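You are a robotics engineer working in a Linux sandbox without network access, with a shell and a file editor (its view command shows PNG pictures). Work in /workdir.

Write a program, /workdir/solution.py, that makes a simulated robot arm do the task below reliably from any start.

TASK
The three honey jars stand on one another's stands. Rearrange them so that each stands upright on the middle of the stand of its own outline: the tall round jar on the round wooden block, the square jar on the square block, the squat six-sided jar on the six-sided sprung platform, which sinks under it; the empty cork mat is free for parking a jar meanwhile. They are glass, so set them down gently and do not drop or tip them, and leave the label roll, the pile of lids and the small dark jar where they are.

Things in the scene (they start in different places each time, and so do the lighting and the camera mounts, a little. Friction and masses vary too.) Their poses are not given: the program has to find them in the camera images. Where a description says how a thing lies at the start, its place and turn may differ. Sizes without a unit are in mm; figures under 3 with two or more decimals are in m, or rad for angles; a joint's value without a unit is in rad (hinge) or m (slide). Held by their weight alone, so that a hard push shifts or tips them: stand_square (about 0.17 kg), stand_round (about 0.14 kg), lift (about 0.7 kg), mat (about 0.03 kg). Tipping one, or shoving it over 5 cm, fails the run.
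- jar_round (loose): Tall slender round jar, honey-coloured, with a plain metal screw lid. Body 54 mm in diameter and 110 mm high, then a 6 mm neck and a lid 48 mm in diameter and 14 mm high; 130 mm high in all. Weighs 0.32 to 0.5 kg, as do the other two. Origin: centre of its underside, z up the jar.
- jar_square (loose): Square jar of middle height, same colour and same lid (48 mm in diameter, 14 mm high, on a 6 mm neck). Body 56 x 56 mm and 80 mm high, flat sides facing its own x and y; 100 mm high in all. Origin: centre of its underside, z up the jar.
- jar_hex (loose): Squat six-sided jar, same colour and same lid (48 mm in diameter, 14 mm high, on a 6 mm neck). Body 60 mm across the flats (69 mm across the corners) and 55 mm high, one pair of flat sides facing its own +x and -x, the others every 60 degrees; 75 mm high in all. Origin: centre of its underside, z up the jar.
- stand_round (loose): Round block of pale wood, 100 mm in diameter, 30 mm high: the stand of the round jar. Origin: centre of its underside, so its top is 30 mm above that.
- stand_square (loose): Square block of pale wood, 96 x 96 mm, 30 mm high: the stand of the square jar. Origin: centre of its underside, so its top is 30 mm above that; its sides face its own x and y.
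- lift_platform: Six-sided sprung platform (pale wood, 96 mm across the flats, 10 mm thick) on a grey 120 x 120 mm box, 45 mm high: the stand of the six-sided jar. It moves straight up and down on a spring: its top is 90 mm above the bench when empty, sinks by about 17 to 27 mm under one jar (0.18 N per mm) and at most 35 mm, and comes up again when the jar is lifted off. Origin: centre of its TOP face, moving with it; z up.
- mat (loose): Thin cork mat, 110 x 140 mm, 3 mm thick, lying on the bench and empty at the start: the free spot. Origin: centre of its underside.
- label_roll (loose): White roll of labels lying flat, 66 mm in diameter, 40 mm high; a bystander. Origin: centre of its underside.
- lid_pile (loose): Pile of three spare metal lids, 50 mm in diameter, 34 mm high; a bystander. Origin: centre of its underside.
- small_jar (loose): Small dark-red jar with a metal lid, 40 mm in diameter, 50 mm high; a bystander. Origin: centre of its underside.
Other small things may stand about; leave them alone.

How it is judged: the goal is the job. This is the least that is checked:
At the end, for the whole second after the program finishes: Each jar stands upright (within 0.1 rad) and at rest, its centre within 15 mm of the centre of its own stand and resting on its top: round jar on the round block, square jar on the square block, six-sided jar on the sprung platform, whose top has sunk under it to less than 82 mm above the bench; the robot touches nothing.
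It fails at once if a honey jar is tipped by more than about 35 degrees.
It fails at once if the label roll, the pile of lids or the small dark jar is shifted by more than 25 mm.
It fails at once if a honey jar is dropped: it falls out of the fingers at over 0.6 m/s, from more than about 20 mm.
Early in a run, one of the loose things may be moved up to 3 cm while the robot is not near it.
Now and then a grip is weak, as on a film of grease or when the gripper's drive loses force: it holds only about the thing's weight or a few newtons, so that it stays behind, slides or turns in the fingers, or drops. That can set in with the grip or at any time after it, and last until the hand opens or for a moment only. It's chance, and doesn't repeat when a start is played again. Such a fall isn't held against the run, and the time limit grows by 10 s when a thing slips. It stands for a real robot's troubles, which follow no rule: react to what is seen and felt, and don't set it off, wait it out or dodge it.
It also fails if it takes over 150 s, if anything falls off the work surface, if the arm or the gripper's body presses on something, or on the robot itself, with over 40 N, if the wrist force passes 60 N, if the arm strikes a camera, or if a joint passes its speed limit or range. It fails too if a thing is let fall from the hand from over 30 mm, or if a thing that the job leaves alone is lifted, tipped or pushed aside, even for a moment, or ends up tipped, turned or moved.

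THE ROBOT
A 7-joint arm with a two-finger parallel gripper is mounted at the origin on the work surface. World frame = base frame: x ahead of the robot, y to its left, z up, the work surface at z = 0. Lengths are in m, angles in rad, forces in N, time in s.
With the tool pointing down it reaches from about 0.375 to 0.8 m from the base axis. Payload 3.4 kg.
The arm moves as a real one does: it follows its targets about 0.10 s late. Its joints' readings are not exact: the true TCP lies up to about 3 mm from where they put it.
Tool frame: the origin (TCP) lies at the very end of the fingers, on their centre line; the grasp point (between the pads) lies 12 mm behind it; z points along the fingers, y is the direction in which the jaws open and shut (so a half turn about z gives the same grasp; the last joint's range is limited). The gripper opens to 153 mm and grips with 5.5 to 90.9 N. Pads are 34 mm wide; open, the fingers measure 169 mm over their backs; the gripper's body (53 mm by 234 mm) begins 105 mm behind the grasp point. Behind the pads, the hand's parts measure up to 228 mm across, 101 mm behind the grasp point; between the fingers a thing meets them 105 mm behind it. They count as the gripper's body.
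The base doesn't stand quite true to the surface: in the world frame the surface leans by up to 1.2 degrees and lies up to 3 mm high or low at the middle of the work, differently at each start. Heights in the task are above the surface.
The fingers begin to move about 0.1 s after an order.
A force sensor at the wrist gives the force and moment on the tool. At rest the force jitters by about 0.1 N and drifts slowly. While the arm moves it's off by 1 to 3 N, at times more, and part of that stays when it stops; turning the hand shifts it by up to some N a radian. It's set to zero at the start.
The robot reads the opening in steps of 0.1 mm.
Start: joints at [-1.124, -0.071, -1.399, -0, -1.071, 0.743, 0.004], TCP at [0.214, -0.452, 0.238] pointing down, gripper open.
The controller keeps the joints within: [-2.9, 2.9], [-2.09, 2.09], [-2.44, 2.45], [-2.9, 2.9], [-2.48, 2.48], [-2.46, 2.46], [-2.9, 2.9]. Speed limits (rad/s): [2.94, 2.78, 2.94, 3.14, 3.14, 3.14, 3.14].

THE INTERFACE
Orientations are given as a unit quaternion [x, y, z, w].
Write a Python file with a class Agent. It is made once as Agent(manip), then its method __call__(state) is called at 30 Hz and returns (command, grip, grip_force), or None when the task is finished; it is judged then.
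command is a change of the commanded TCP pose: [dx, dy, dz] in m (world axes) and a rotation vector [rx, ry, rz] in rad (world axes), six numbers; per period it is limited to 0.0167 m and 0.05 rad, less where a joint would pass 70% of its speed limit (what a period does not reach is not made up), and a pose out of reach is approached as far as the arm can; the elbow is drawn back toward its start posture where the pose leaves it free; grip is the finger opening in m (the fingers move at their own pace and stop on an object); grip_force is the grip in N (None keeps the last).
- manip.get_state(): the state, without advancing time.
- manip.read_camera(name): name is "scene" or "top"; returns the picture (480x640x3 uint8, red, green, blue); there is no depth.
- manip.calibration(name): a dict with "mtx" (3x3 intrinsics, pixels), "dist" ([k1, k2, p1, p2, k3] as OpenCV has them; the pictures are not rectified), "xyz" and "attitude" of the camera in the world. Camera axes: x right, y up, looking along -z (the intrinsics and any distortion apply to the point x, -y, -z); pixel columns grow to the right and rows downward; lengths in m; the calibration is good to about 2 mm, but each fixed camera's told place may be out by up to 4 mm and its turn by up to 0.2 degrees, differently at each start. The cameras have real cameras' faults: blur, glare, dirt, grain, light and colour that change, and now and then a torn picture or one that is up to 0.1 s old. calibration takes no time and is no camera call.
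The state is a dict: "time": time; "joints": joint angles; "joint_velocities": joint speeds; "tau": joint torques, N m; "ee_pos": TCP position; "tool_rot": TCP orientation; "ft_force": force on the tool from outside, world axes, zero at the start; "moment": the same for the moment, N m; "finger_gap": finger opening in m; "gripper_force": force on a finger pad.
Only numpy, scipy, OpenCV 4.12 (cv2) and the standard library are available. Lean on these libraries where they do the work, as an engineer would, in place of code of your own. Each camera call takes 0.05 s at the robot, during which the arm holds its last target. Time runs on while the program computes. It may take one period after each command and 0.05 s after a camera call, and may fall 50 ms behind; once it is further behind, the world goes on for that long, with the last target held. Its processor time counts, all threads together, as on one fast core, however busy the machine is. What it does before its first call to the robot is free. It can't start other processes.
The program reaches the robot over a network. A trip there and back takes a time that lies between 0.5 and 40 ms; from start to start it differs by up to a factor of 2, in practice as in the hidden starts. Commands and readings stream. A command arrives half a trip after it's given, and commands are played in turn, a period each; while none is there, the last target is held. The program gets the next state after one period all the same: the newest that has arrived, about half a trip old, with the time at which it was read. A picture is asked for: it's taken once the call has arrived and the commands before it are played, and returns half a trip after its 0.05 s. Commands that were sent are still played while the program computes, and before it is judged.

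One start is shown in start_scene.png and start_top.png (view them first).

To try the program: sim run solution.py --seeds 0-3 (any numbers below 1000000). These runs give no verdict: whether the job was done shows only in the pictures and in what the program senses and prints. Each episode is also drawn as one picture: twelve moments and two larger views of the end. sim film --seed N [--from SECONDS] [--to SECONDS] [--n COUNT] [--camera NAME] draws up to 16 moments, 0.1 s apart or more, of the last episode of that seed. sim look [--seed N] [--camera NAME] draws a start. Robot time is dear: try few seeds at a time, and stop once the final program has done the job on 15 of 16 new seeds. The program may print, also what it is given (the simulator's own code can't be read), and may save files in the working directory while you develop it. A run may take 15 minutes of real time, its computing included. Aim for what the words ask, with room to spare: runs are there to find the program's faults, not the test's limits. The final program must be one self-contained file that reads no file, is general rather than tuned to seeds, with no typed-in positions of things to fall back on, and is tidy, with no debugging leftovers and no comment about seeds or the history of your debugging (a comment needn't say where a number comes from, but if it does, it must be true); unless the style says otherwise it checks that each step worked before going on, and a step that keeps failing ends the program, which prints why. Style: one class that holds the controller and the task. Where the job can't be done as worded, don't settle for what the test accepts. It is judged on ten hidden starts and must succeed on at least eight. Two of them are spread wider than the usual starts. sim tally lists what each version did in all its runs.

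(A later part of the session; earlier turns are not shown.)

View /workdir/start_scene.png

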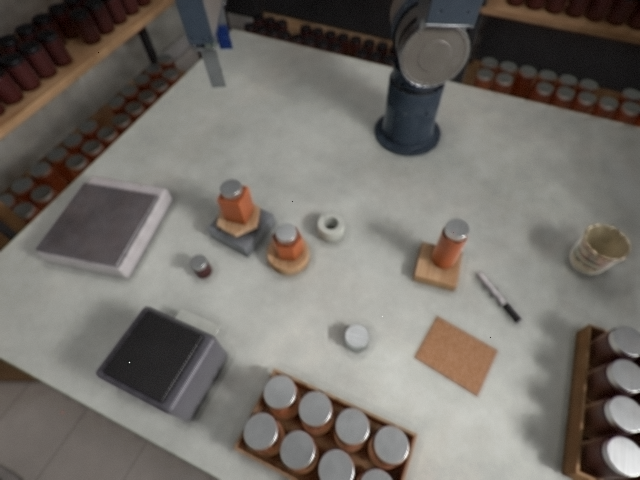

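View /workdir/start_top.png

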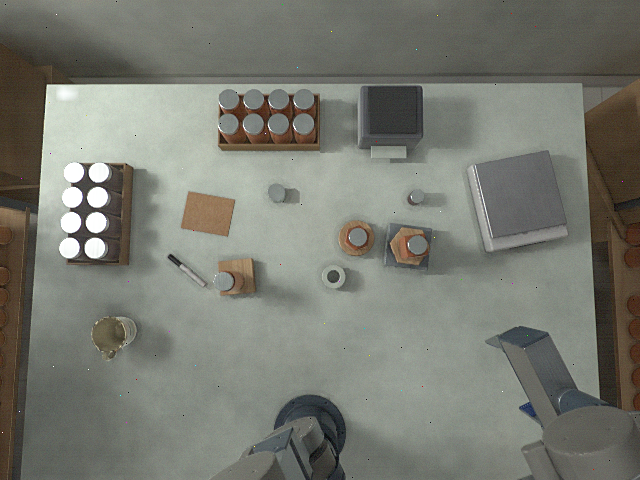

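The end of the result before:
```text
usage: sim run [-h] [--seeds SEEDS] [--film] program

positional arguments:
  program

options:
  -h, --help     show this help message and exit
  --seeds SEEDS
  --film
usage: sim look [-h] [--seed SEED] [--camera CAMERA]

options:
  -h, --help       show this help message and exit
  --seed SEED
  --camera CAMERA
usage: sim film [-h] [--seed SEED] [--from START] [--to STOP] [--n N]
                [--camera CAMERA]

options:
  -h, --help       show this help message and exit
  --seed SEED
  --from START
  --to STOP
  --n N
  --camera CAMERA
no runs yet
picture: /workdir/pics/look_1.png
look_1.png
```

```bash
cd /workdir; mkdir -p data; cat > cap.py <<'E'
import numpy as np, pickle, time, os
class Agent:
    def __init__(s, manip):
        s.m=manip
    def __call__(s, st):
        d={'state':st,'cal':{n:s.m.calibration(n) for n in('top','scene')},'top':[],'scene':[]}
        for i in range(5):
            for n in('top','scene'): d[n].append(s.m.read_camera(n))
        k=len(os.listdir('/workdir/data'))
        fn='/workdir/data/c_%d.pkl'%time.time_ns()
        pickle.dump(d,open(fn,'wb'))
        print(fn, d['cal'], st, s.m.get_state()['time'])
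        return None
E
sim run cap.py --seeds 0-1; ls data pics
```

View /workdir/pics/look_1.png

```text
seed 0: ran (2.04 s)
  peaks (forces smoothed over 0.04 s; joint_speed as a share of its limit): {'wrist_N': 0.03, 'joint_speed': 0.0}
  printed:
    /workdir/data/c_1799213695999781601.pkl {'top': {'mtx': array([[425.21 ,   0.   , 317.53 ],
           [  0.   , 425.21 , 238.465],
           [  0.   ,   0.   ,   1.   ]]), 'dist': array([0., 0., 0., 0., 0.]), 'xyz': array([ 0.4062196 , -0.04136034,  1.20640258]), 'attitude': array([-0.04133158,  0.03525786,  0.70832021, -0.7037976 ])}, 'scene': {'mtx': array([[387.76,   0.  , 327.84],
           [  0.  , 387.22, 244.24],
           [  0.  ,   0.  ,   1.  ]]), 'dist': array([0., 0., 0., 0., 0.]), 'xyz': array([0.92903349, 0.17085666, 0.82152957]), 'attitude': array([0.14741546, 0.22159761, 0.81862634, 0.50893427])}} {'time': 0.0, 'joints': array([-1.12429897e+00, -7.04855100e-02, -1.39952059e+00,  8.23207244e-05,
           -1.07124149e+00,  7.42784306e-01,  3.70432459e-03]), 'joint_velocities': array([-0.00257249, -0.00108361, -0.0021776 , -0.00013278,  0.00120684,
            0.00404256,  0.0003844 ]), 'tau': array([-2.60709176e-01, -3.67027217e+01,  4.12419701e+01, -1.81115892e+00,
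            3.30972895e+00, -1.65730001e-02,  1.39329716e-02]), 'ee_pos': array([ 0.21406165, -0.451348  ,  0.2378277 ]), 'tool_rot': array([ 5.34563855e-01,  8.45127768e-01,  4.23981870e-04, -6.00630167e-04]), 'ft_force': array([0., 0., 0.]), 'moment': array([-0.00344214, -0.0022265 , -0.00517752]), 'gripper_force': 0.0, 'finger_gap': 0.152894} 0.7333
seed 1: ran (1.97 s)
  peaks (forces smoothed over 0.04 s; joint_speed as a share of its limit): {'wrist_N': 0.07, 'joint_speed': 0.0}
  printed:
    /workdir/data/c_1799213694578227513.pkl {'top': {'mtx': array([[425.21 ,   0.   , 317.53 ],
           [  0.   , 425.21 , 238.465],
           [  0.   ,   0.   ,   1.   ]]), 'dist': array([0., 0., 0., 0., 0.]), 'xyz': array([ 0.41110717, -0.01676639,  1.22838873]), 'attitude': array([-0.03558183,  0.03608489,  0.71328316, -0.69904145])}, 'scene': {'mtx': array([[387.76,   0.  , 327.84],
           [  0.  , 387.22, 244.24],
           [  0.  ,   0.  ,   1.  ]]), 'dist': array([0., 0., 0., 0., 0.]), 'xyz': array([0.94352574, 0.15884219, 0.77317351]), 'attitude': array([0.16054496, 0.22959487, 0.79719876, 0.53477625])}} {'time': 0.0, 'joints': array([-1.12430647e+00, -7.04812306e-02, -1.39952438e+00,  6.78367519e-05,
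           -1.07124007e+00,  7.42788757e-01,  3.69869922e-03]), 'joint_velocities': array([-0.00238788, -0.00011385,  0.00284532,  0.00223954,  0.00164575,
            0.00240578,  0.00111367]), 'tau': array([ 5.18409436e-01, -3.69276530e+01,  4.12537498e+01, -1.57872207e+00,
            3.29437843e+00,  2.21740225e-03,  1.38249764e-02]), 'ee_pos': array([ 0.21405072, -0.45135016,  0.23782387]), 'tool_rot': array([ 5.34566114e-01,  8.45126334e-01,  4.20980117e-04, -6.09064732e-04]), 'ft_force': array([0., 0., 0.]), 'moment': array([ 0.00510923, -0.01168967,  0.00345851]), 'gripper_force': 0.0, 'finger_gap': 0.152894} 0.6583
2 run
data:
c_1799213694578227513.pkl
c_1799213695999781601.pkl

pics:
look_1.png
```

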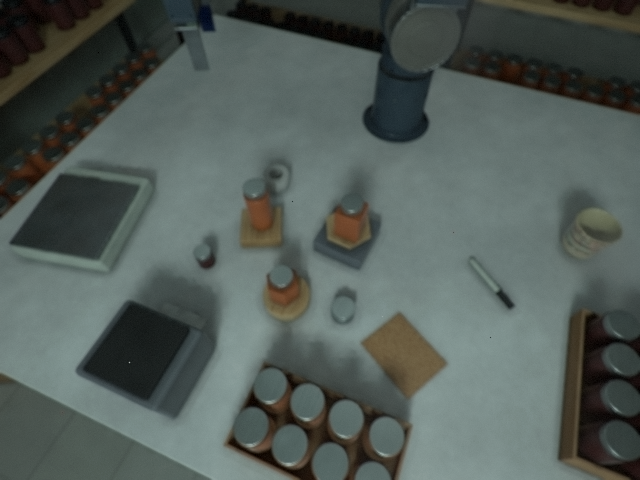

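```bash
cd /workdir; mv data/c_1799213695999781601.pkl data/s0.pkl; mv data/c_1799213694578227513.pkl data/s1.pkl
sed -i "s/print(fn.*/print(fn)/" cap.py
sim run cap.py --seeds 2-19 > o.txt; python3 - <<'E'
import re,os
t=open('o.txt').read()
for s,f in re.findall(r'seed (\d+):.*?(/workdir/data/c_\d+.pkl)',t,re.S): os.rename(f,f'data/s{s}.pkl')
import pickle,cv2,numpy as np
for n in('top','scene'):
  for h in range(2):
    ims=[]
    for s in range(h*10,h*10+10):
        d=pickle.load(open(f'data/s{s}.pkl','rb'))
        im=np.median(d[n],0).astype(np.uint8)[...,::-1].copy()
        im=im[60:380,110:530] if n=='top' else im[100:420,130:550]
        im=im.copy()
        cv2.putText(im,str(s),(5,25),0,0.8,(0,0,255),2); ims.append(im)
    ims+= [ims[0]*0]*2
    cv2.imwrite(f'pics/m_{n}{h}.png',np.vstack([np.hstack(ims[i*4:i*4+4]) for i in range(3)]))
E
```

View /workdir/pics/m_top0.png

View /workdir/pics/m_scene0.png

View /workdir/pics/m_top1.png

View /workdir/pics/m_scene1.png

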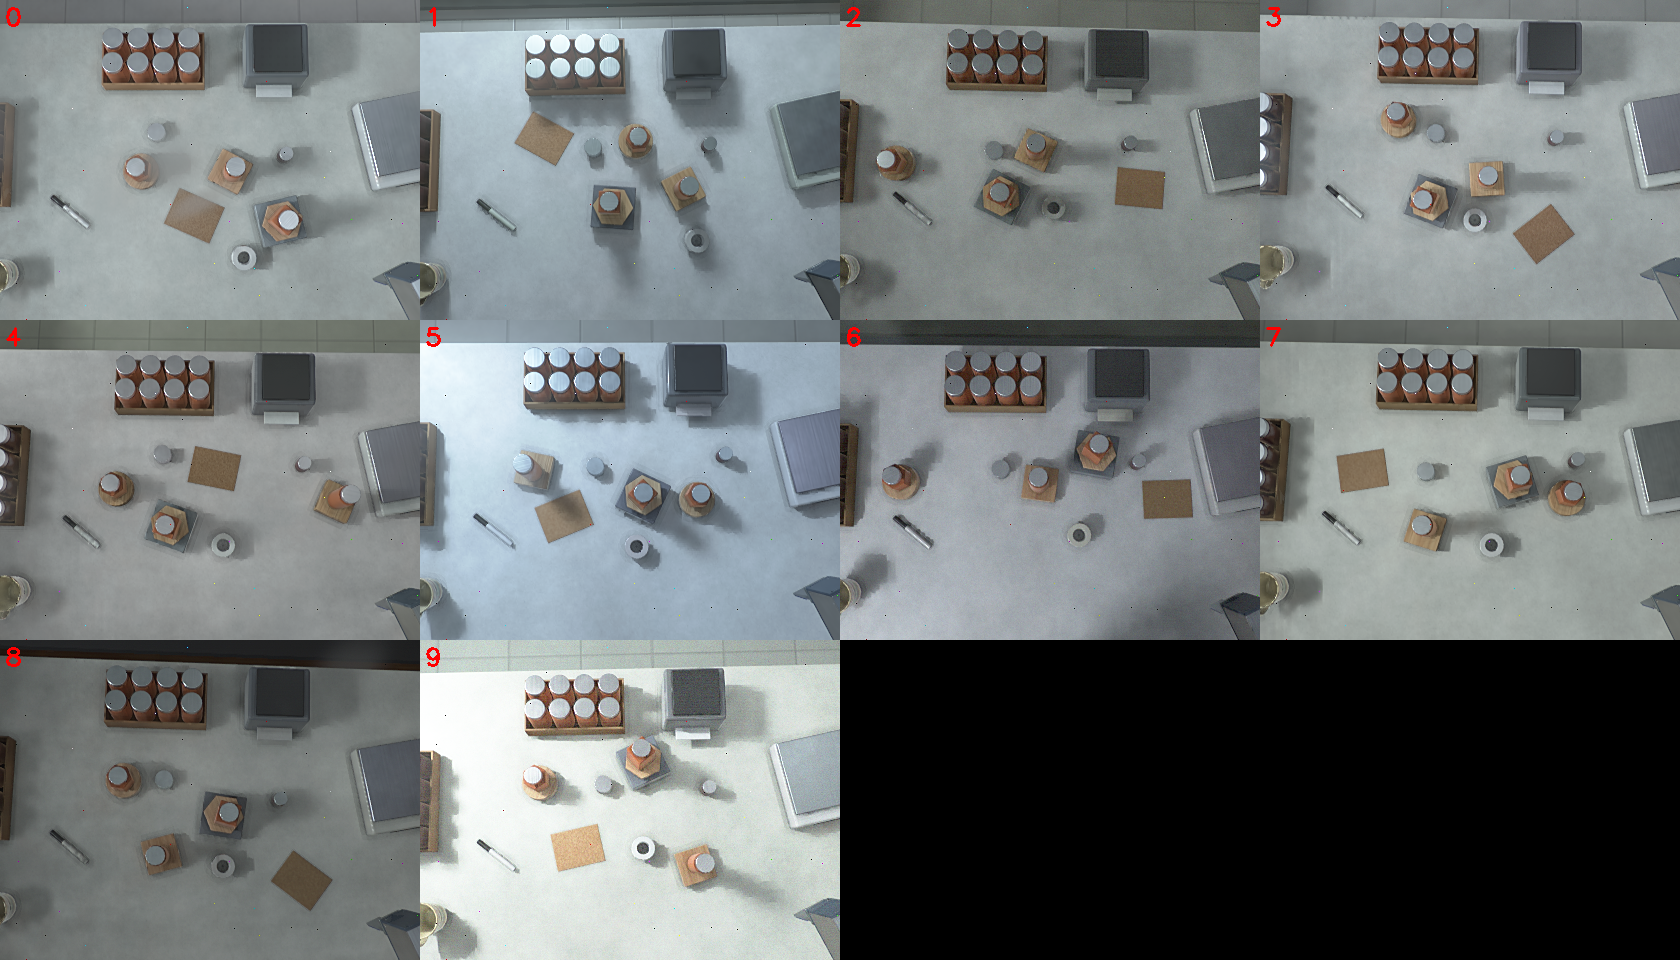

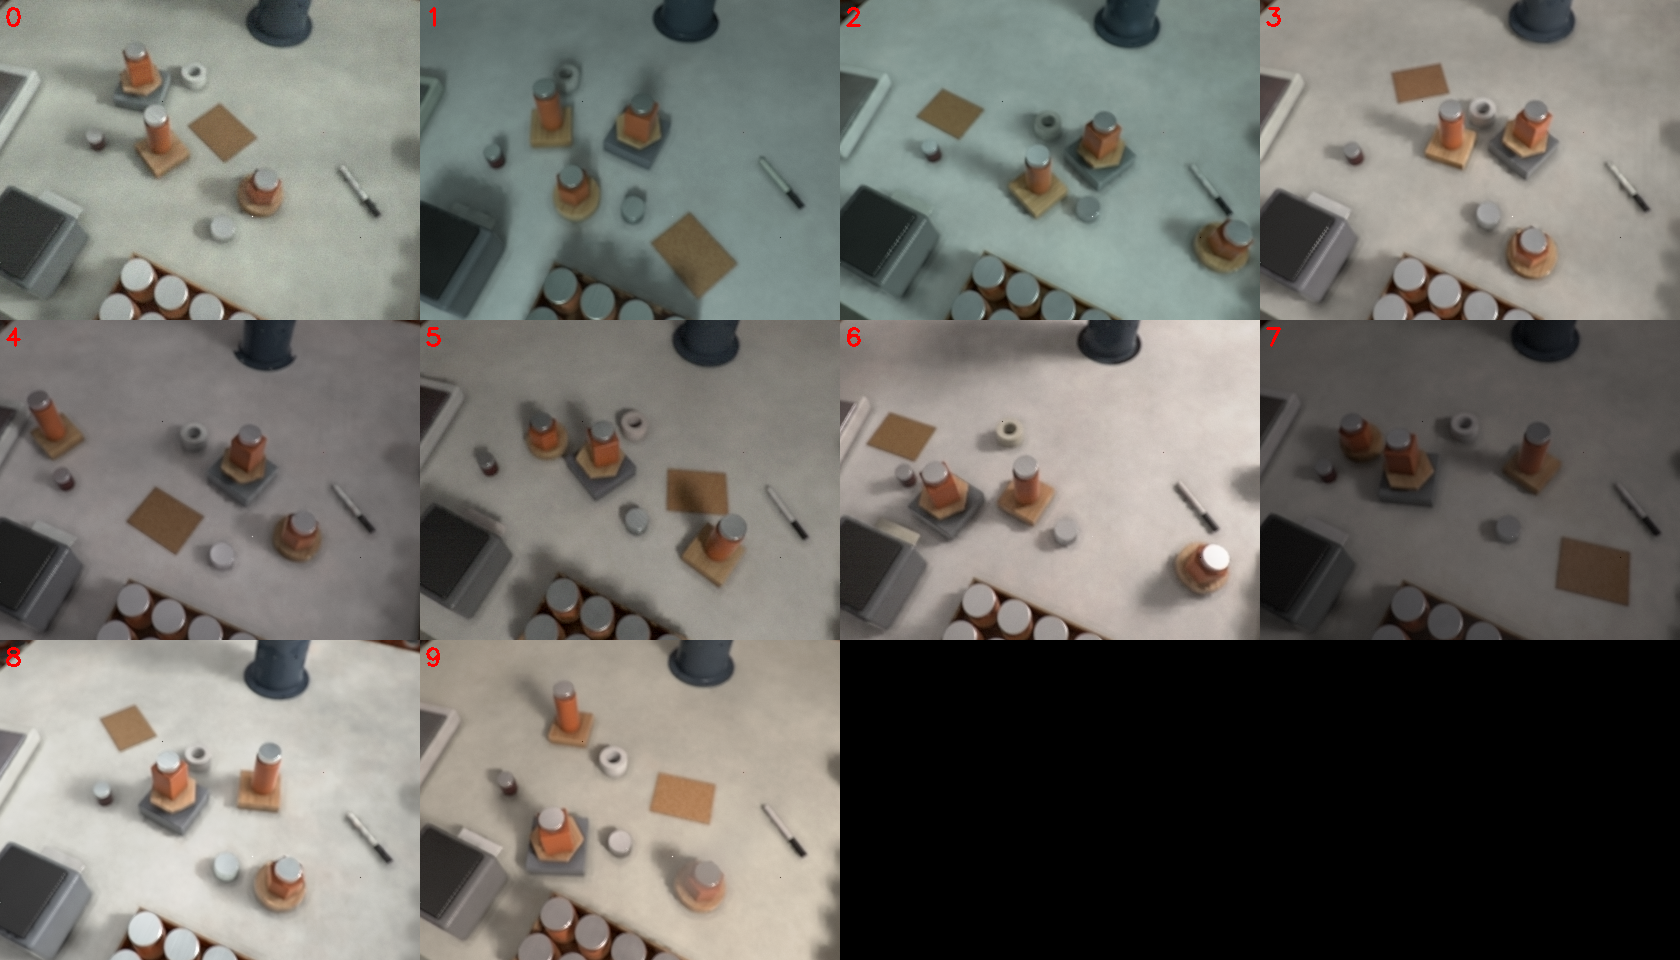

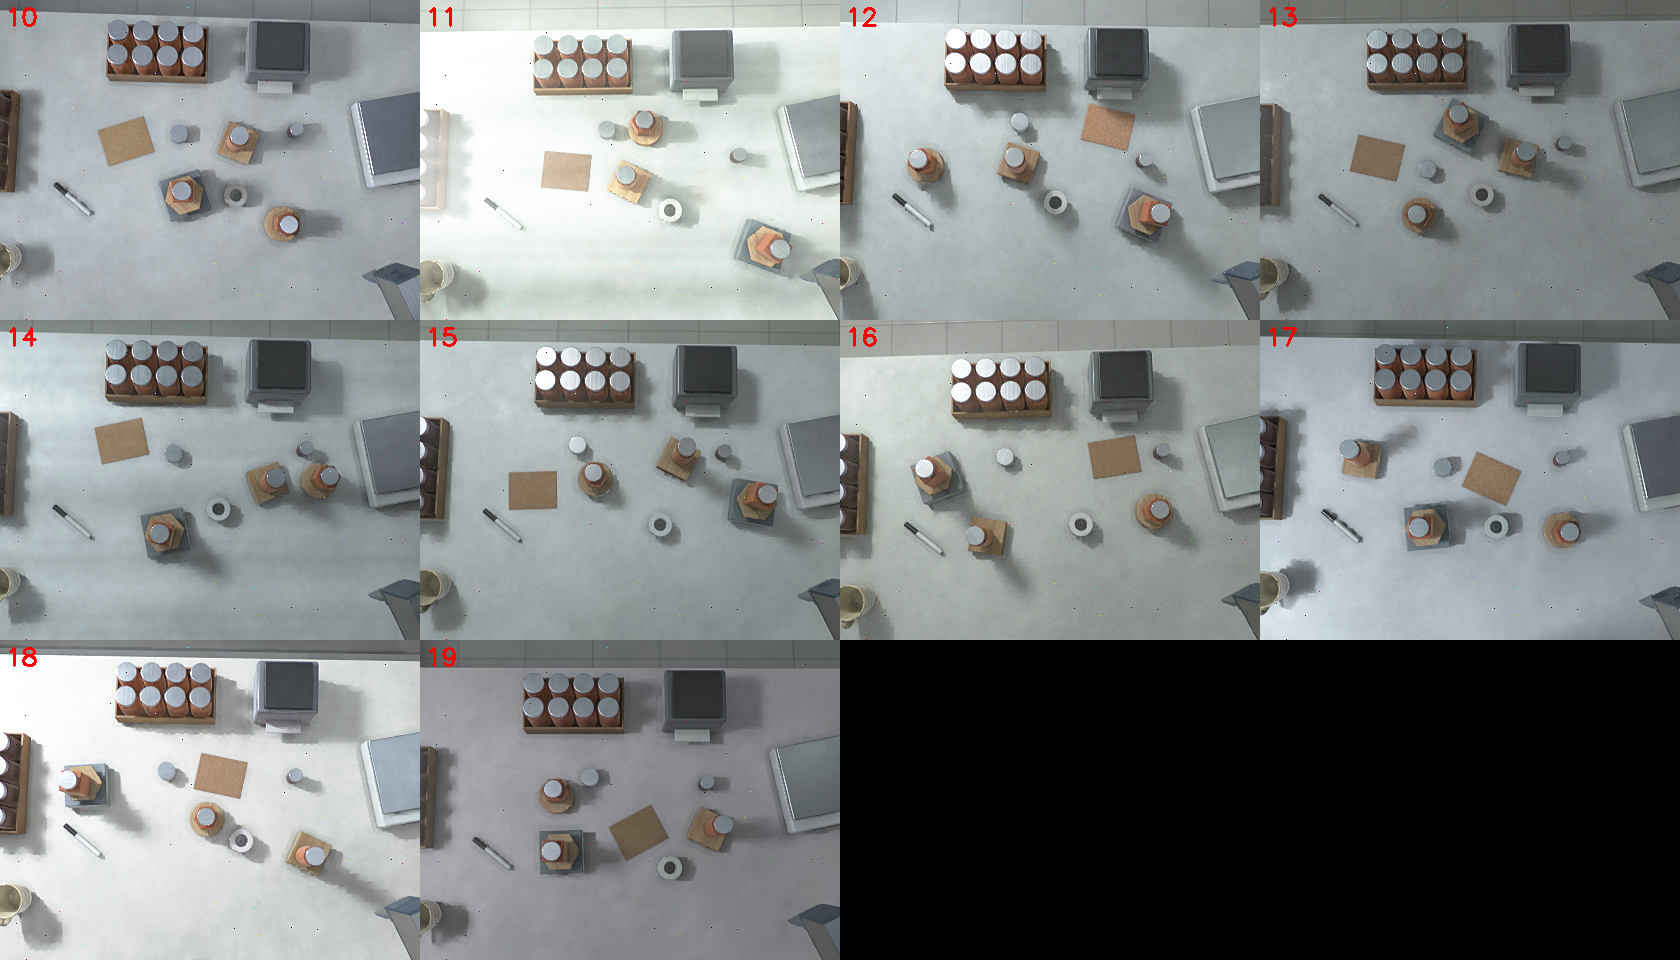

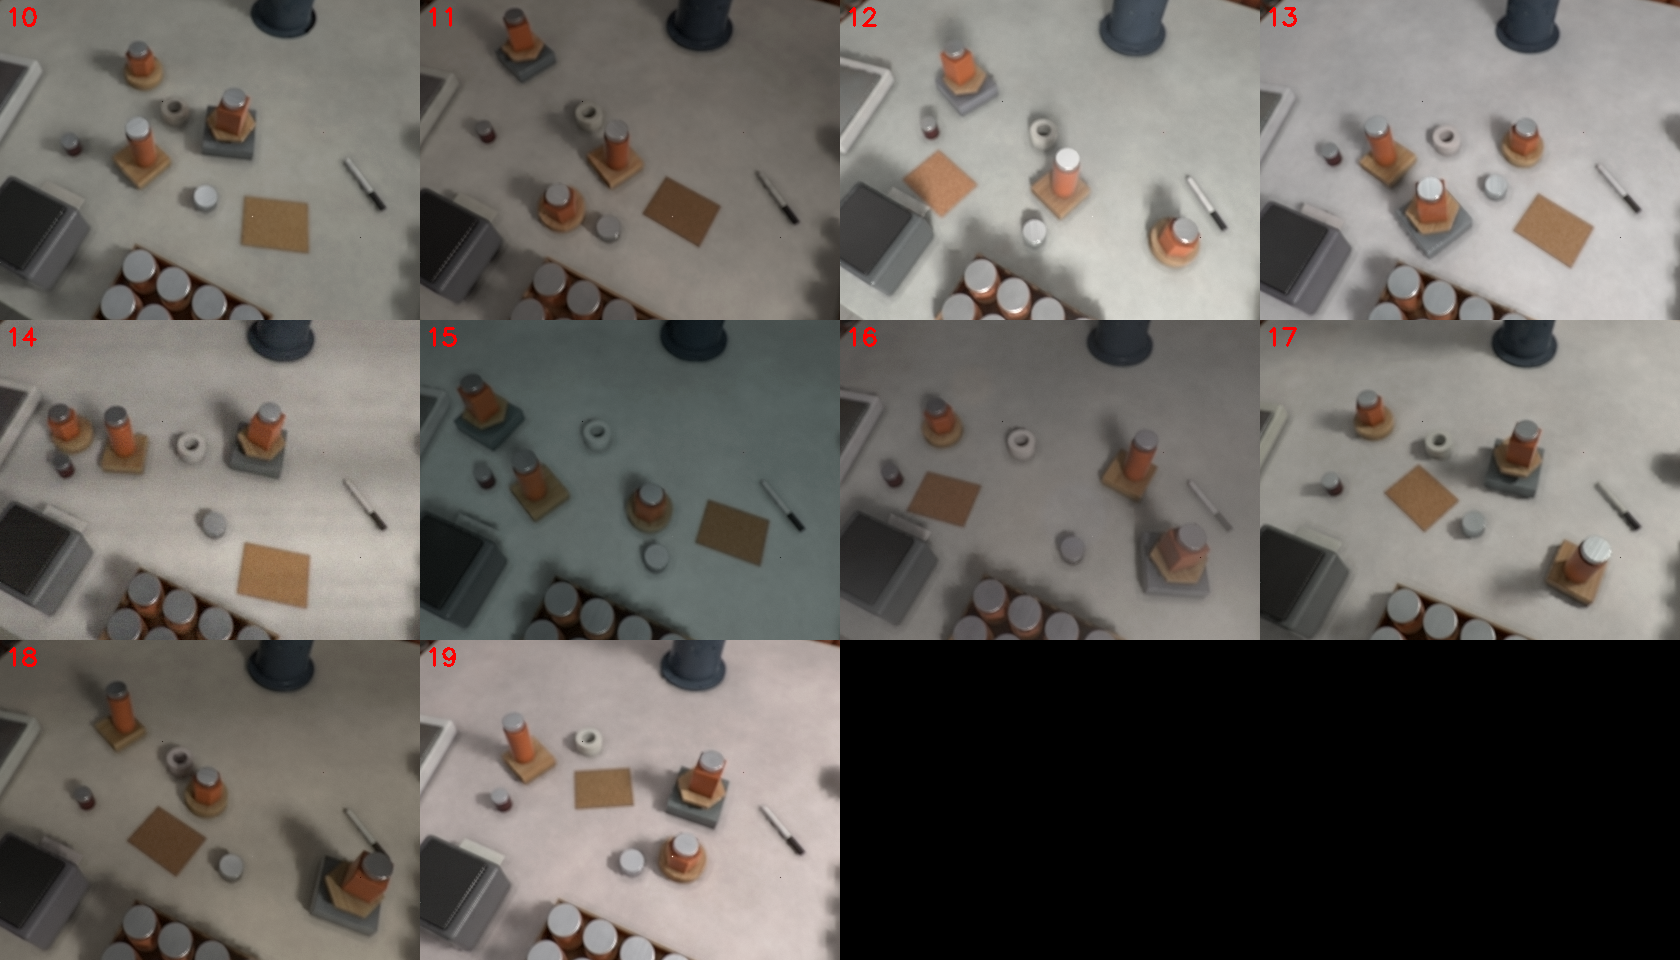

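```bash
cd /workdir; python3 - <<'E'
import pickle,cv2,numpy as np
rows=[]
for s,(a,b),(c,e) in [(0,(220,190),(220,130)),(5,(190,170),(230,170)),(11,(230,160),(160,100))]:
    d=pickle.load(open(f'data/s{s}.pkl','rb'))
    t=np.median(d['top'],0).astype(np.uint8)[b:b+160,a:a+260,::-1]
    u=np.median(d['scene'],0).astype(np.uint8)[e:e+160,c:c+200,::-1]
    rows.append(cv2.resize(np.hstack([t,u]),None,fx=3.5,fy=3.5,interpolation=cv2.INTER_CUBIC))
cv2.imwrite('pics/z.png',np.vstack(rows))
E
```

View /workdir/pics/z.png

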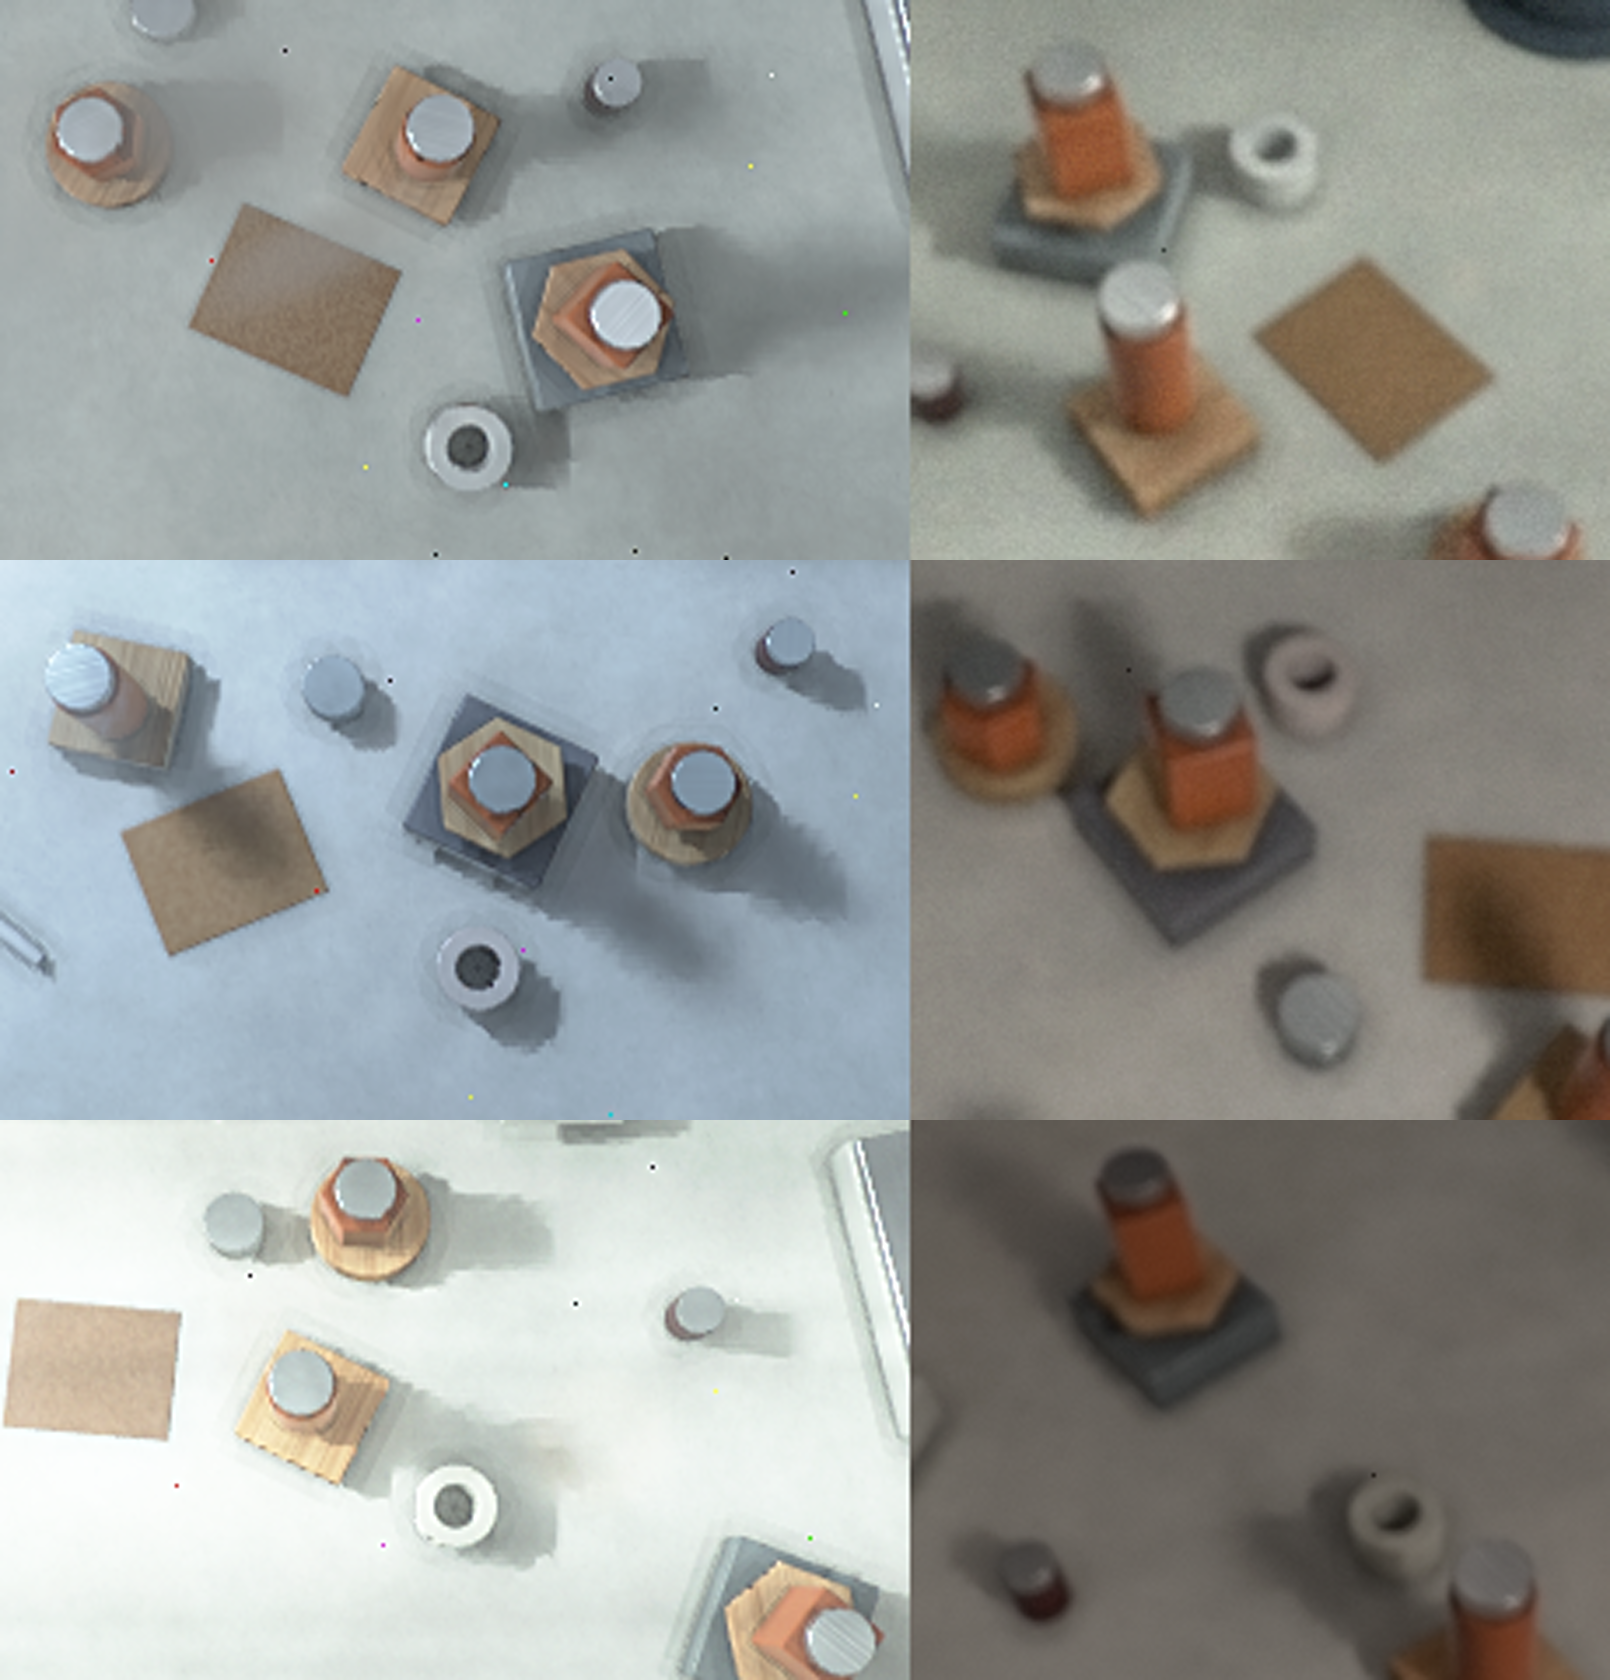

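```bash
cd /workdir; cat > f.py <<'E'
import pickle,cv2,numpy as np
def feat(im):
    im=im.astype(np.float32)
    w=np.median(im[120:360,160:480].reshape(-1,3),0)
    n=im/w
    n=n/(n.mean(2,keepdims=True)+0.05)
    return np.dstack([n[...,0]-n[...,2], n[...,0]-2*n[...,1]+n[...,2]])
for n in('top','scene'):
    ims=[]
    for s in [0,5,8,9,11,15,16,18]:
        d=pickle.load(open(f'data/s{s}.pkl','rb'))
        f=feat(np.median(d[n][:3],0))
        f=f[100:360,130:530] if n=='top' else f[120:380,150:550]
        ims.append(np.hstack([np.clip(f[...,0]*170+30,0,255),np.clip(f[...,1]*300+60,0,255)]).astype(np.uint8))
    cv2.imwrite(f'pics/f_{n}.png',np.vstack([np.hstack(ims[i*2:i*2+2]) for i in range(4)]))
E
python3 f.py
```

View /workdir/pics/f_top.png

View /workdir/pics/f_scene.png

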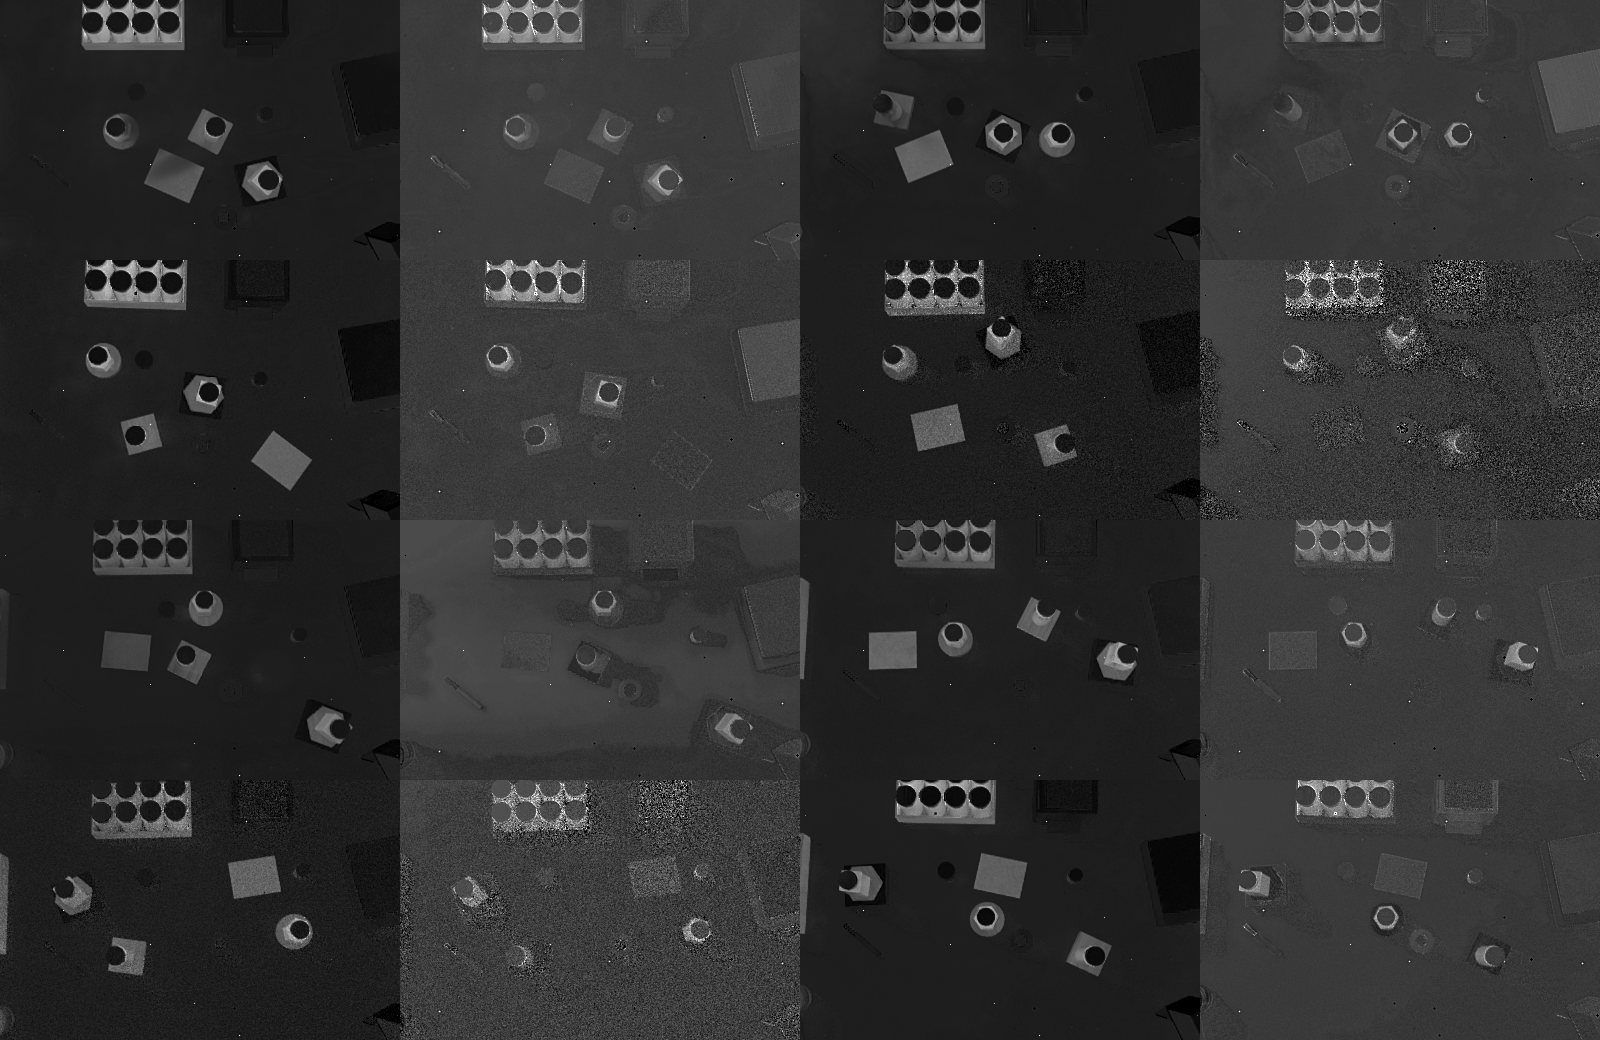

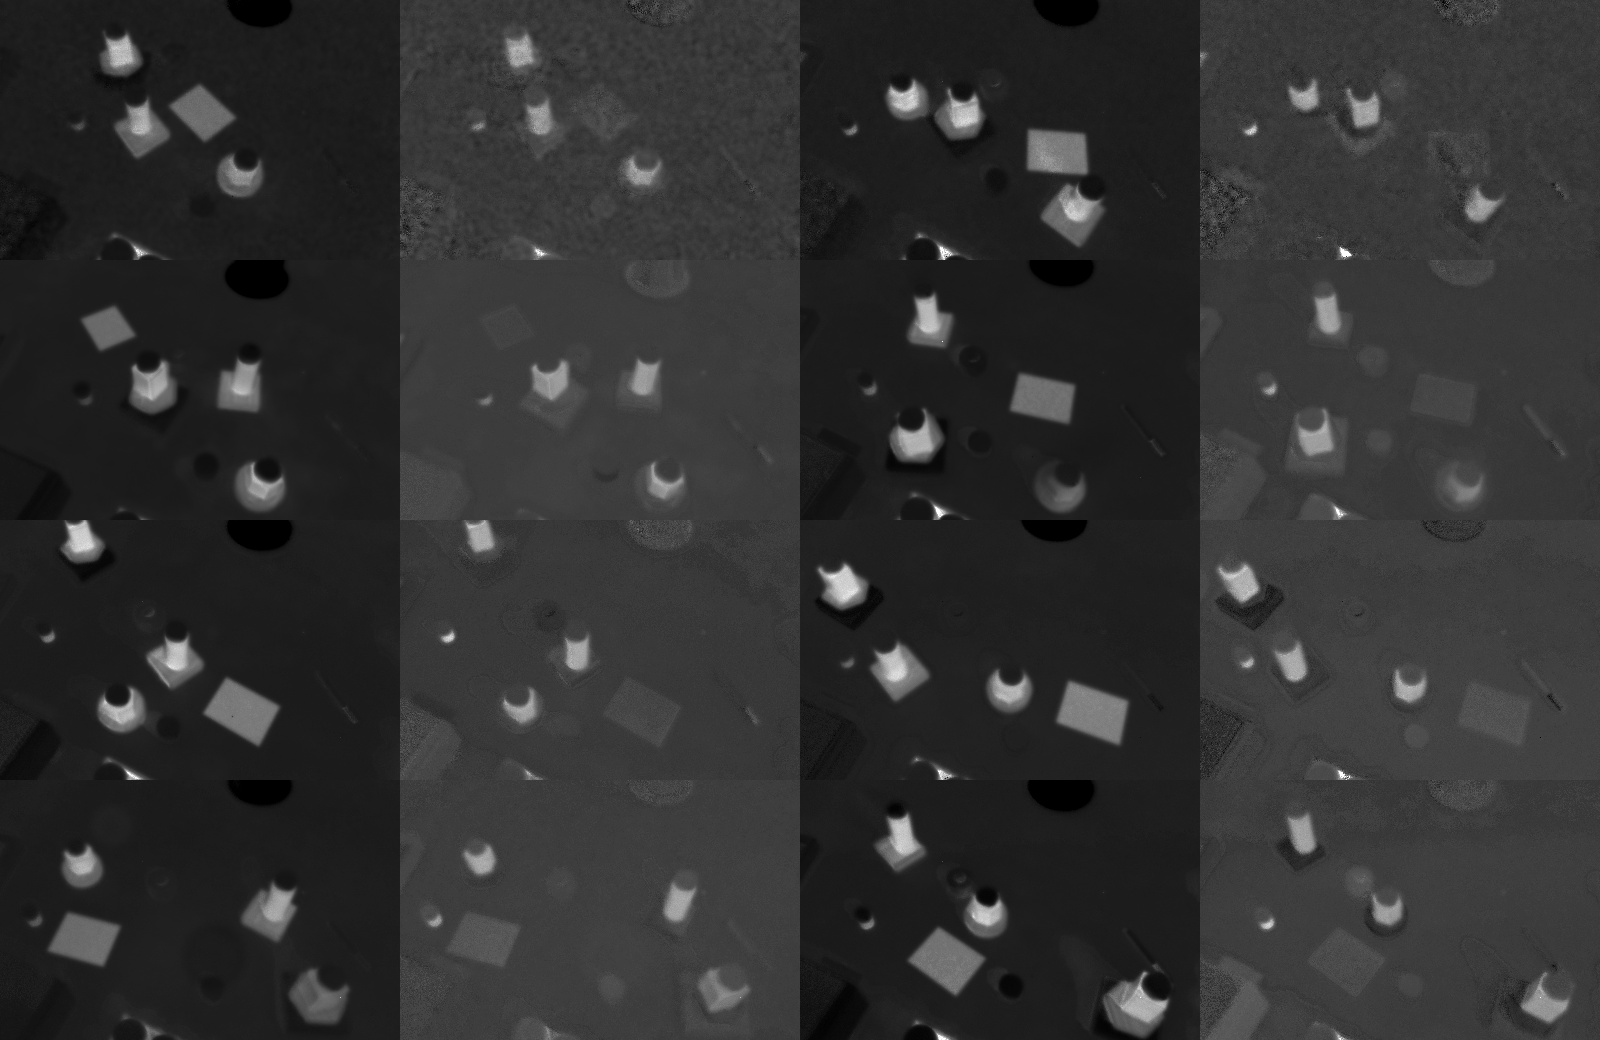

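```bash
cd /workdir; cat > vis.py <<'E'
from itertools import permutations
from types import SimpleNamespace as Record

import cv2
import numpy as np
from scipy.ndimage import maximum_filter
from scipy.optimize import approx_fprime, least_squares
from scipy.spatial.transform import Rotation

cv2.setNumThreads(1)


def polygon(sides, across_flats):
    """Corners of a regular polygon with a flat side facing +x."""
    angles = (np.arange(sides) + 0.5) * 2 * np.pi / sides
    return across_flats / 2 / np.cos(np.pi / sides) * np.c_[np.cos(angles), np.sin(angles)]


def prism(outline, low, high):
    return np.vstack([np.c_[outline, np.full(len(outline), z)] for z in (low, high)])


def jar_model(sides, width, body, grasp, home):
    parts = [(prism(polygon(sides, width), 0, body), HONEY),
             (prism(polygon(ROUND, 0.048), body + 0.006, body + 0.020), GREY)]
    return dict(parts=parts, sides=sides, width=width, height=body + 0.020, grasp=grasp, home=home)


ROUND = 20
GREY, WOOD, HONEY = (0, 0), (255, 0), (0, 255)
JARS = {
    "round jar": jar_model(ROUND, 0.054, 0.110, 0.065, "round block"),
    "square jar": jar_model(4, 0.056, 0.080, 0.040, "square block"),
    "six-sided jar": jar_model(6, 0.060, 0.055, 0.020, "platform"),
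}
STANDS = {
    "round block": dict(parts=[(prism(polygon(ROUND, 0.100), -0.030, 0), WOOD)], sides=ROUND, top=0.030),
    "square block": dict(parts=[(prism(polygon(4, 0.096), -0.030, 0), WOOD)], sides=4, top=0.030),
    "platform": dict(parts=[(prism(polygon(6, 0.096), -0.010, 0), WOOD)], sides=6, top=0.090),
    "mat": dict(parts=[(prism(polygon(4, 1) * [0.110, 0.140], -0.003, 0), WOOD)], sides=2, top=0.003),
}
MODELS = {**JARS, **STANDS}
SAG = 0.022
BLUR = {"top": 0.7, "scene": 1.3}


def project(camera, points):
    local = (np.atleast_2d(points) - camera.xyz) @ camera.axes
    return (local[:, :2] / local[:, 2:]) * camera.focal + camera.centre


def back_project(camera, pixels, z):
    rays = np.c_[(np.atleast_2d(pixels) - camera.centre) / camera.focal, np.ones(len(np.atleast_2d(pixels)))] @ camera.axes.T
    return camera.xyz + rays * ((z - camera.xyz[2]) / rays[:, 2:])


def make_camera(c):
    return Record(xyz=np.array(c["xyz"], float), axes=Rotation.from_quat(c["attitude"]).as_matrix() * [1, -1, -1],
                  focal=np.diag(c["mtx"])[:2], centre=c["mtx"][:2, 2])


def colour_features(picture):
    picture = cv2.GaussianBlur(picture.astype(np.float32), (0, 0), 0.6)
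    picture /= np.median(picture[120:360:4, 160:480:4], axis=(0, 1)) + 1
    picture /= picture.mean(axis=2, keepdims=True) + 0.05
    return picture @ np.float32([[1, 1.5], [0, -3], [-1, 1.5]])


def placed(points, pose):
    c, s = np.cos(pose[3]), np.sin(pose[3])
    return points @ np.array([[c, s, 0], [-s, c, 0], [0, 0, 1]]) + pose[:3]


def render(camera, poses, window, shift=0, scale=3):
    (u, v), size = window
    image = np.zeros((size[1] * scale, size[0] * scale, 2), np.uint8)
    for name in sorted(poses, key=lambda n: (n in JARS, n != "mat", -np.linalg.norm(poses[n][:2] - camera.xyz[:2]))):
        for points, colour in MODELS[name]["parts"]:
            pixels = (project(camera, placed(points, poses[name])) + shift - (u, v) + 0.5) * scale - 0.5
            cv2.fillConvexPoly(image, cv2.convexHull(np.int32(pixels * 16)), colour, shift=4)
    return cv2.resize(image, size, interpolation=cv2.INTER_AREA).astype(np.float32) / 255


def window_round(camera, poses, margin):
    pixels = project(camera, np.vstack([placed(p, pose) for n, pose in poses.items() for p, _ in MODELS[n]["parts"]]))
    low = np.clip(pixels.min(0) - margin, 0, (632, 472)).astype(int)
    high = np.clip(pixels.max(0) + margin, low + 8, (640, 480)).astype(int)
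    return tuple(low), tuple(high - low)


def crop(image, window):
    (u, v), (w, h) = window
    return image[v:v + h, u:u + w]


def unexplained(model, seen):
    basis = np.c_[model, np.ones(len(model), np.float32)]
    gram = (basis.T @ basis).astype(float) + 1e-2 * np.eye(3)
    return seen - basis @ np.linalg.solve(gram, basis.T @ seen)


def fit(views, poses, others={}, coarse=False, free_shift=False, free_z=False, steps=8):
    names = list(poses)
    slots = [(i, k) for i, n in enumerate(names) for k in (0, 1, 3) if k < 3 or MODELS[n]["sides"] != ROUND]
    rows, cols = np.array(slots).T
    unit = np.where(cols == 3, 0.03, 0.001)
    start = np.array([poses[n] for n in names], float)
    scale = 1 if coarse else 3
    targets = []
    for name, view in views.items():
        window = window_round(view.camera, poses, 12 if coarse else 6)
        near = {n: p for n, p in others.items() if np.linalg.norm(p[:2] - start[0, :2]) < 0.25}
        seen = crop(view.colour, window)
        if coarse:
            seen = cv2.GaussianBlur(seen, (0, 0), 2.0)
        own = render(view.camera, poses, window, scale=1).sum(2)
        keep = cv2.distanceTransform(np.uint8(own < 0.5), cv2.DIST_L2, 3) < (10 if coarse else 5)
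        keep &= crop(view.clear, window)
        targets.append((name, view.camera, window, near, keep, seen[keep]))

    def unpack(x):
        table = start.copy()
        table[rows, cols] += x[:len(slots)] * unit
        if free_z:
            table[:, 2] += x[len(slots)] * 0.001
        return dict(zip(names, table)), x[-2:] * 0.5 if free_shift else np.zeros(2)

    def residuals(x):
        trial, shift = unpack(x)
        out = []
        for name, camera, window, near, keep, seen in targets:
            model = render(camera, {**near, **trial}, window, shift * (name == "scene"), 2 if coarse else 3)
            model = cv2.GaussianBlur(model, (0, 0), np.hypot(BLUR[name], 2.0 * coarse))
            out.append(unexplained(model[keep], seen).ravel() / np.sqrt(seen.var(0).sum() * len(seen) + 1e-6))
        return np.concatenate(out)

    x = np.zeros(len(slots) + free_z + 2 * free_shift)
    result = least_squares(residuals, x, lambda x: approx_fprime(x, residuals, 2.0 if coarse else 0.7),
                           x_scale=8.0 if coarse else 3.0, max_nfev=steps, ftol=5e-3)
    found, shift = unpack(result.x)
    return Record(poses=found, shift=shift, misfit=2 * result.cost / len(targets))


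def turns(name):
    sides = MODELS[name]["sides"]
    return [0.0] if sides == ROUND else np.arange(0, 2 * np.pi / sides - 0.01, np.pi / 6)


def candidates(view):
    warm = np.clip(view.colour[..., 0], 0, 0.3)
    px = view.camera.focal[0] / view.camera.xyz[2]
    r = np.hypot(*np.mgrid[-30:31, -30:31]) / px
    disc, ring = r < 0.052, (r > 0.066) & (r < 0.082)
    response = cv2.filter2D(warm, -1, np.float32(disc / disc.sum() - ring / ring.sum()))
    response = cv2.GaussianBlur(response, (0, 0), 3)
    v, u = np.nonzero((response == maximum_filter(response, 25)) & (response > 0.04))
    spots = back_project(view.camera, np.c_[u, v], 0.03)
    reach = np.hypot(spots[:, 0], spots[:, 1])
    order = [i for i in np.argsort(-response[v, u]) if 0.3 < reach[i] < 0.83]
    return np.c_[u, v][order[:8]], response[v, u][order[:8]]
E
cat > t1.py <<'E'
from vis import *
import pickle,time,sys
def load(s):
    d=pickle.load(open(f'data/s{s}.pkl','rb'))
    return {n:Record(camera=make_camera(d['cal'][n]),pic=np.median(d[n][:3],0),colour=colour_features(np.median(d[n][:3],0)),clear=np.ones((480,640),bool)) for n in('top','scene')}
if __name__=='__main__':
  for s in range(20):
    V=load(s); px,r=candidates(V['top'])
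    print(s,[ (*np.round(p[:2],2).tolist(),round(float(q),2)) for p,q in zip(back_project(V['top'].camera,px,0.03),r)])
E
python3 t1.py
```

```text
0 [(0.27, 0.56, 0.19), (0.42, -0.23, 0.18), (0.42, -0.02, 0.18), (0.55, -0.09, 0.16), (0.81, 0.03, 0.12), (0.55, 0.16, 0.12), (0.51, 0.54, 0.12), (0.46, 0.65, 0.04)]
1 [(0.26, 0.56, 0.2), (0.65, 0.22, 0.2), (0.46, 0.02, 0.18), (0.5, -0.17, 0.17), (0.64, -0.04, 0.17), (0.5, 0.55, 0.14), (0.8, 0.04, 0.12), (0.8, 0.12, 0.08)]
2 [(0.27, 0.56, 0.21), (0.52, -0.28, 0.19), (0.57, 0.39, 0.19), (0.48, 0.1, 0.18), (0.62, 0.0, 0.16), (0.52, 0.55, 0.13), (0.81, 0.03, 0.12), (0.58, 0.55, 0.11)]
3 [(0.26, 0.55, 0.19), (0.35, -0.2, 0.19), (0.45, 0.1, 0.18), (0.67, 0.2, 0.17), (0.51, -0.06, 0.16), (0.81, 0.03, 0.11), (0.81, 0.09, 0.09), (0.5, 0.53, 0.05)]
4 [(0.53, -0.37, 0.21), (0.62, -0.04, 0.2), (0.46, 0.1, 0.18), (0.27, 0.56, 0.18), (0.56, 0.25, 0.18), (0.8, 0.21, 0.12), (0.8, 0.03, 0.12), (0.51, 0.54, 0.1)]
5 [(0.47, 0.17, 0.19), (0.26, 0.56, 0.18), (0.53, -0.07, 0.17), (0.52, -0.22, 0.17), (0.61, 0.23, 0.14), (0.8, 0.03, 0.13), (0.5, 0.55, 0.12)]
6 [(0.26, 0.55, 0.23), (0.58, 0.38, 0.19), (0.54, -0.39, 0.19), (0.67, -0.17, 0.19), (0.58, -0.01, 0.17), (0.51, 0.54, 0.15), (0.81, 0.03, 0.12), (0.5, 0.66, 0.05)]
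7 [(0.26, 0.56, 0.22), (0.6, 0.31, 0.2), (0.58, -0.13, 0.19), (0.53, -0.28, 0.18), (0.44, 0.11, 0.16), (0.51, 0.54, 0.14), (0.57, 0.55, 0.12), (0.81, 0.03, 0.12)]
8 [(0.26, 0.55, 0.2), (0.35, -0.32, 0.19), (0.54, -0.08, 0.18), (0.63, 0.2, 0.17), (0.43, 0.09, 0.15), (0.51, 0.54, 0.14), (0.81, 0.03, 0.12), (0.58, 0.54, 0.11)]
9 [(0.46, 0.14, 0.19), (0.47, 0.1, 0.19), (0.71, -0.07, 0.19), (0.27, 0.56, 0.18), (0.65, 0.22, 0.18), (0.4, -0.21, 0.17), (0.81, 0.03, 0.12), (0.51, 0.54, 0.11)]
10 [(0.26, 0.56, 0.2), (0.61, 0.22, 0.19), (0.62, 0.18, 0.19), (0.39, -0.25, 0.18), (0.46, 0.03, 0.18), (0.61, -0.12, 0.17), (0.51, 0.55, 0.15), (0.8, 0.03, 0.12)]
11 [(0.34, -0.39, 0.21), (0.67, -0.06, 0.18), (0.52, -0.02, 0.17), (0.55, 0.16, 0.16), (0.8, 0.03, 0.11), (0.8, 0.21, 0.11), (0.26, 0.55, 0.1), (0.8, 0.1, 0.09)]
12 [(0.27, 0.55, 0.21), (0.43, -0.3, 0.21), (0.68, -0.21, 0.2), (0.56, 0.31, 0.19), (0.57, 0.05, 0.17), (0.51, 0.54, 0.15), (0.58, 0.55, 0.12), (0.81, 0.03, 0.12)]
13 [(0.26, 0.56, 0.2), (0.59, 0.25, 0.19), (0.69, -0.0, 0.18), (0.58, -0.16, 0.17), (0.43, 0.12, 0.17), (0.81, 0.03, 0.11), (0.51, 0.54, 0.09), (0.61, 0.54, 0.06)]
14 [(0.26, 0.55, 0.21), (0.66, 0.23, 0.19), (0.57, -0.34, 0.19), (0.41, 0.09, 0.18), (0.56, -0.19, 0.17), (0.8, 0.04, 0.12), (0.5, 0.54, 0.1), (0.8, 0.1, 0.1)]
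15 [(0.26, 0.56, 0.21), (0.63, -0.15, 0.21), (0.51, -0.37, 0.21), (0.54, 0.28, 0.2), (0.57, 0.09, 0.17), (0.51, 0.55, 0.14), (0.8, 0.03, 0.13), (0.57, 0.55, 0.11)]
16 [(0.26, 0.55, 0.2), (0.66, -0.22, 0.19), (0.62, 0.31, 0.19), (0.44, 0.16, 0.19), (0.5, -0.31, 0.18), (0.51, 0.54, 0.14), (0.8, 0.03, 0.12), (0.8, 0.21, 0.12)]
17 [(0.62, 0.3, 0.21), (0.25, 0.56, 0.21), (0.57, -0.08, 0.19), (0.44, 0.11, 0.18), (0.44, -0.26, 0.18), (0.51, 0.55, 0.13), (0.59, 0.55, 0.12), (0.8, 0.04, 0.12)]
18 [(0.6, 0.35, 0.21), (0.63, -0.06, 0.19), (0.26, 0.55, 0.17), (0.42, -0.29, 0.16), (0.51, -0.01, 0.16), (0.51, 0.54, 0.14), (0.81, 0.03, 0.12), (0.58, 0.55, 0.11)]
19 [(0.51, -0.25, 0.21), (0.51, -0.07, 0.19), (0.26, 0.55, 0.19), (0.45, 0.16, 0.18), (0.6, 0.17, 0.17), (0.81, 0.04, 0.11), (0.5, 0.55, 0.08), (0.57, 0.55, 0.06)]
```

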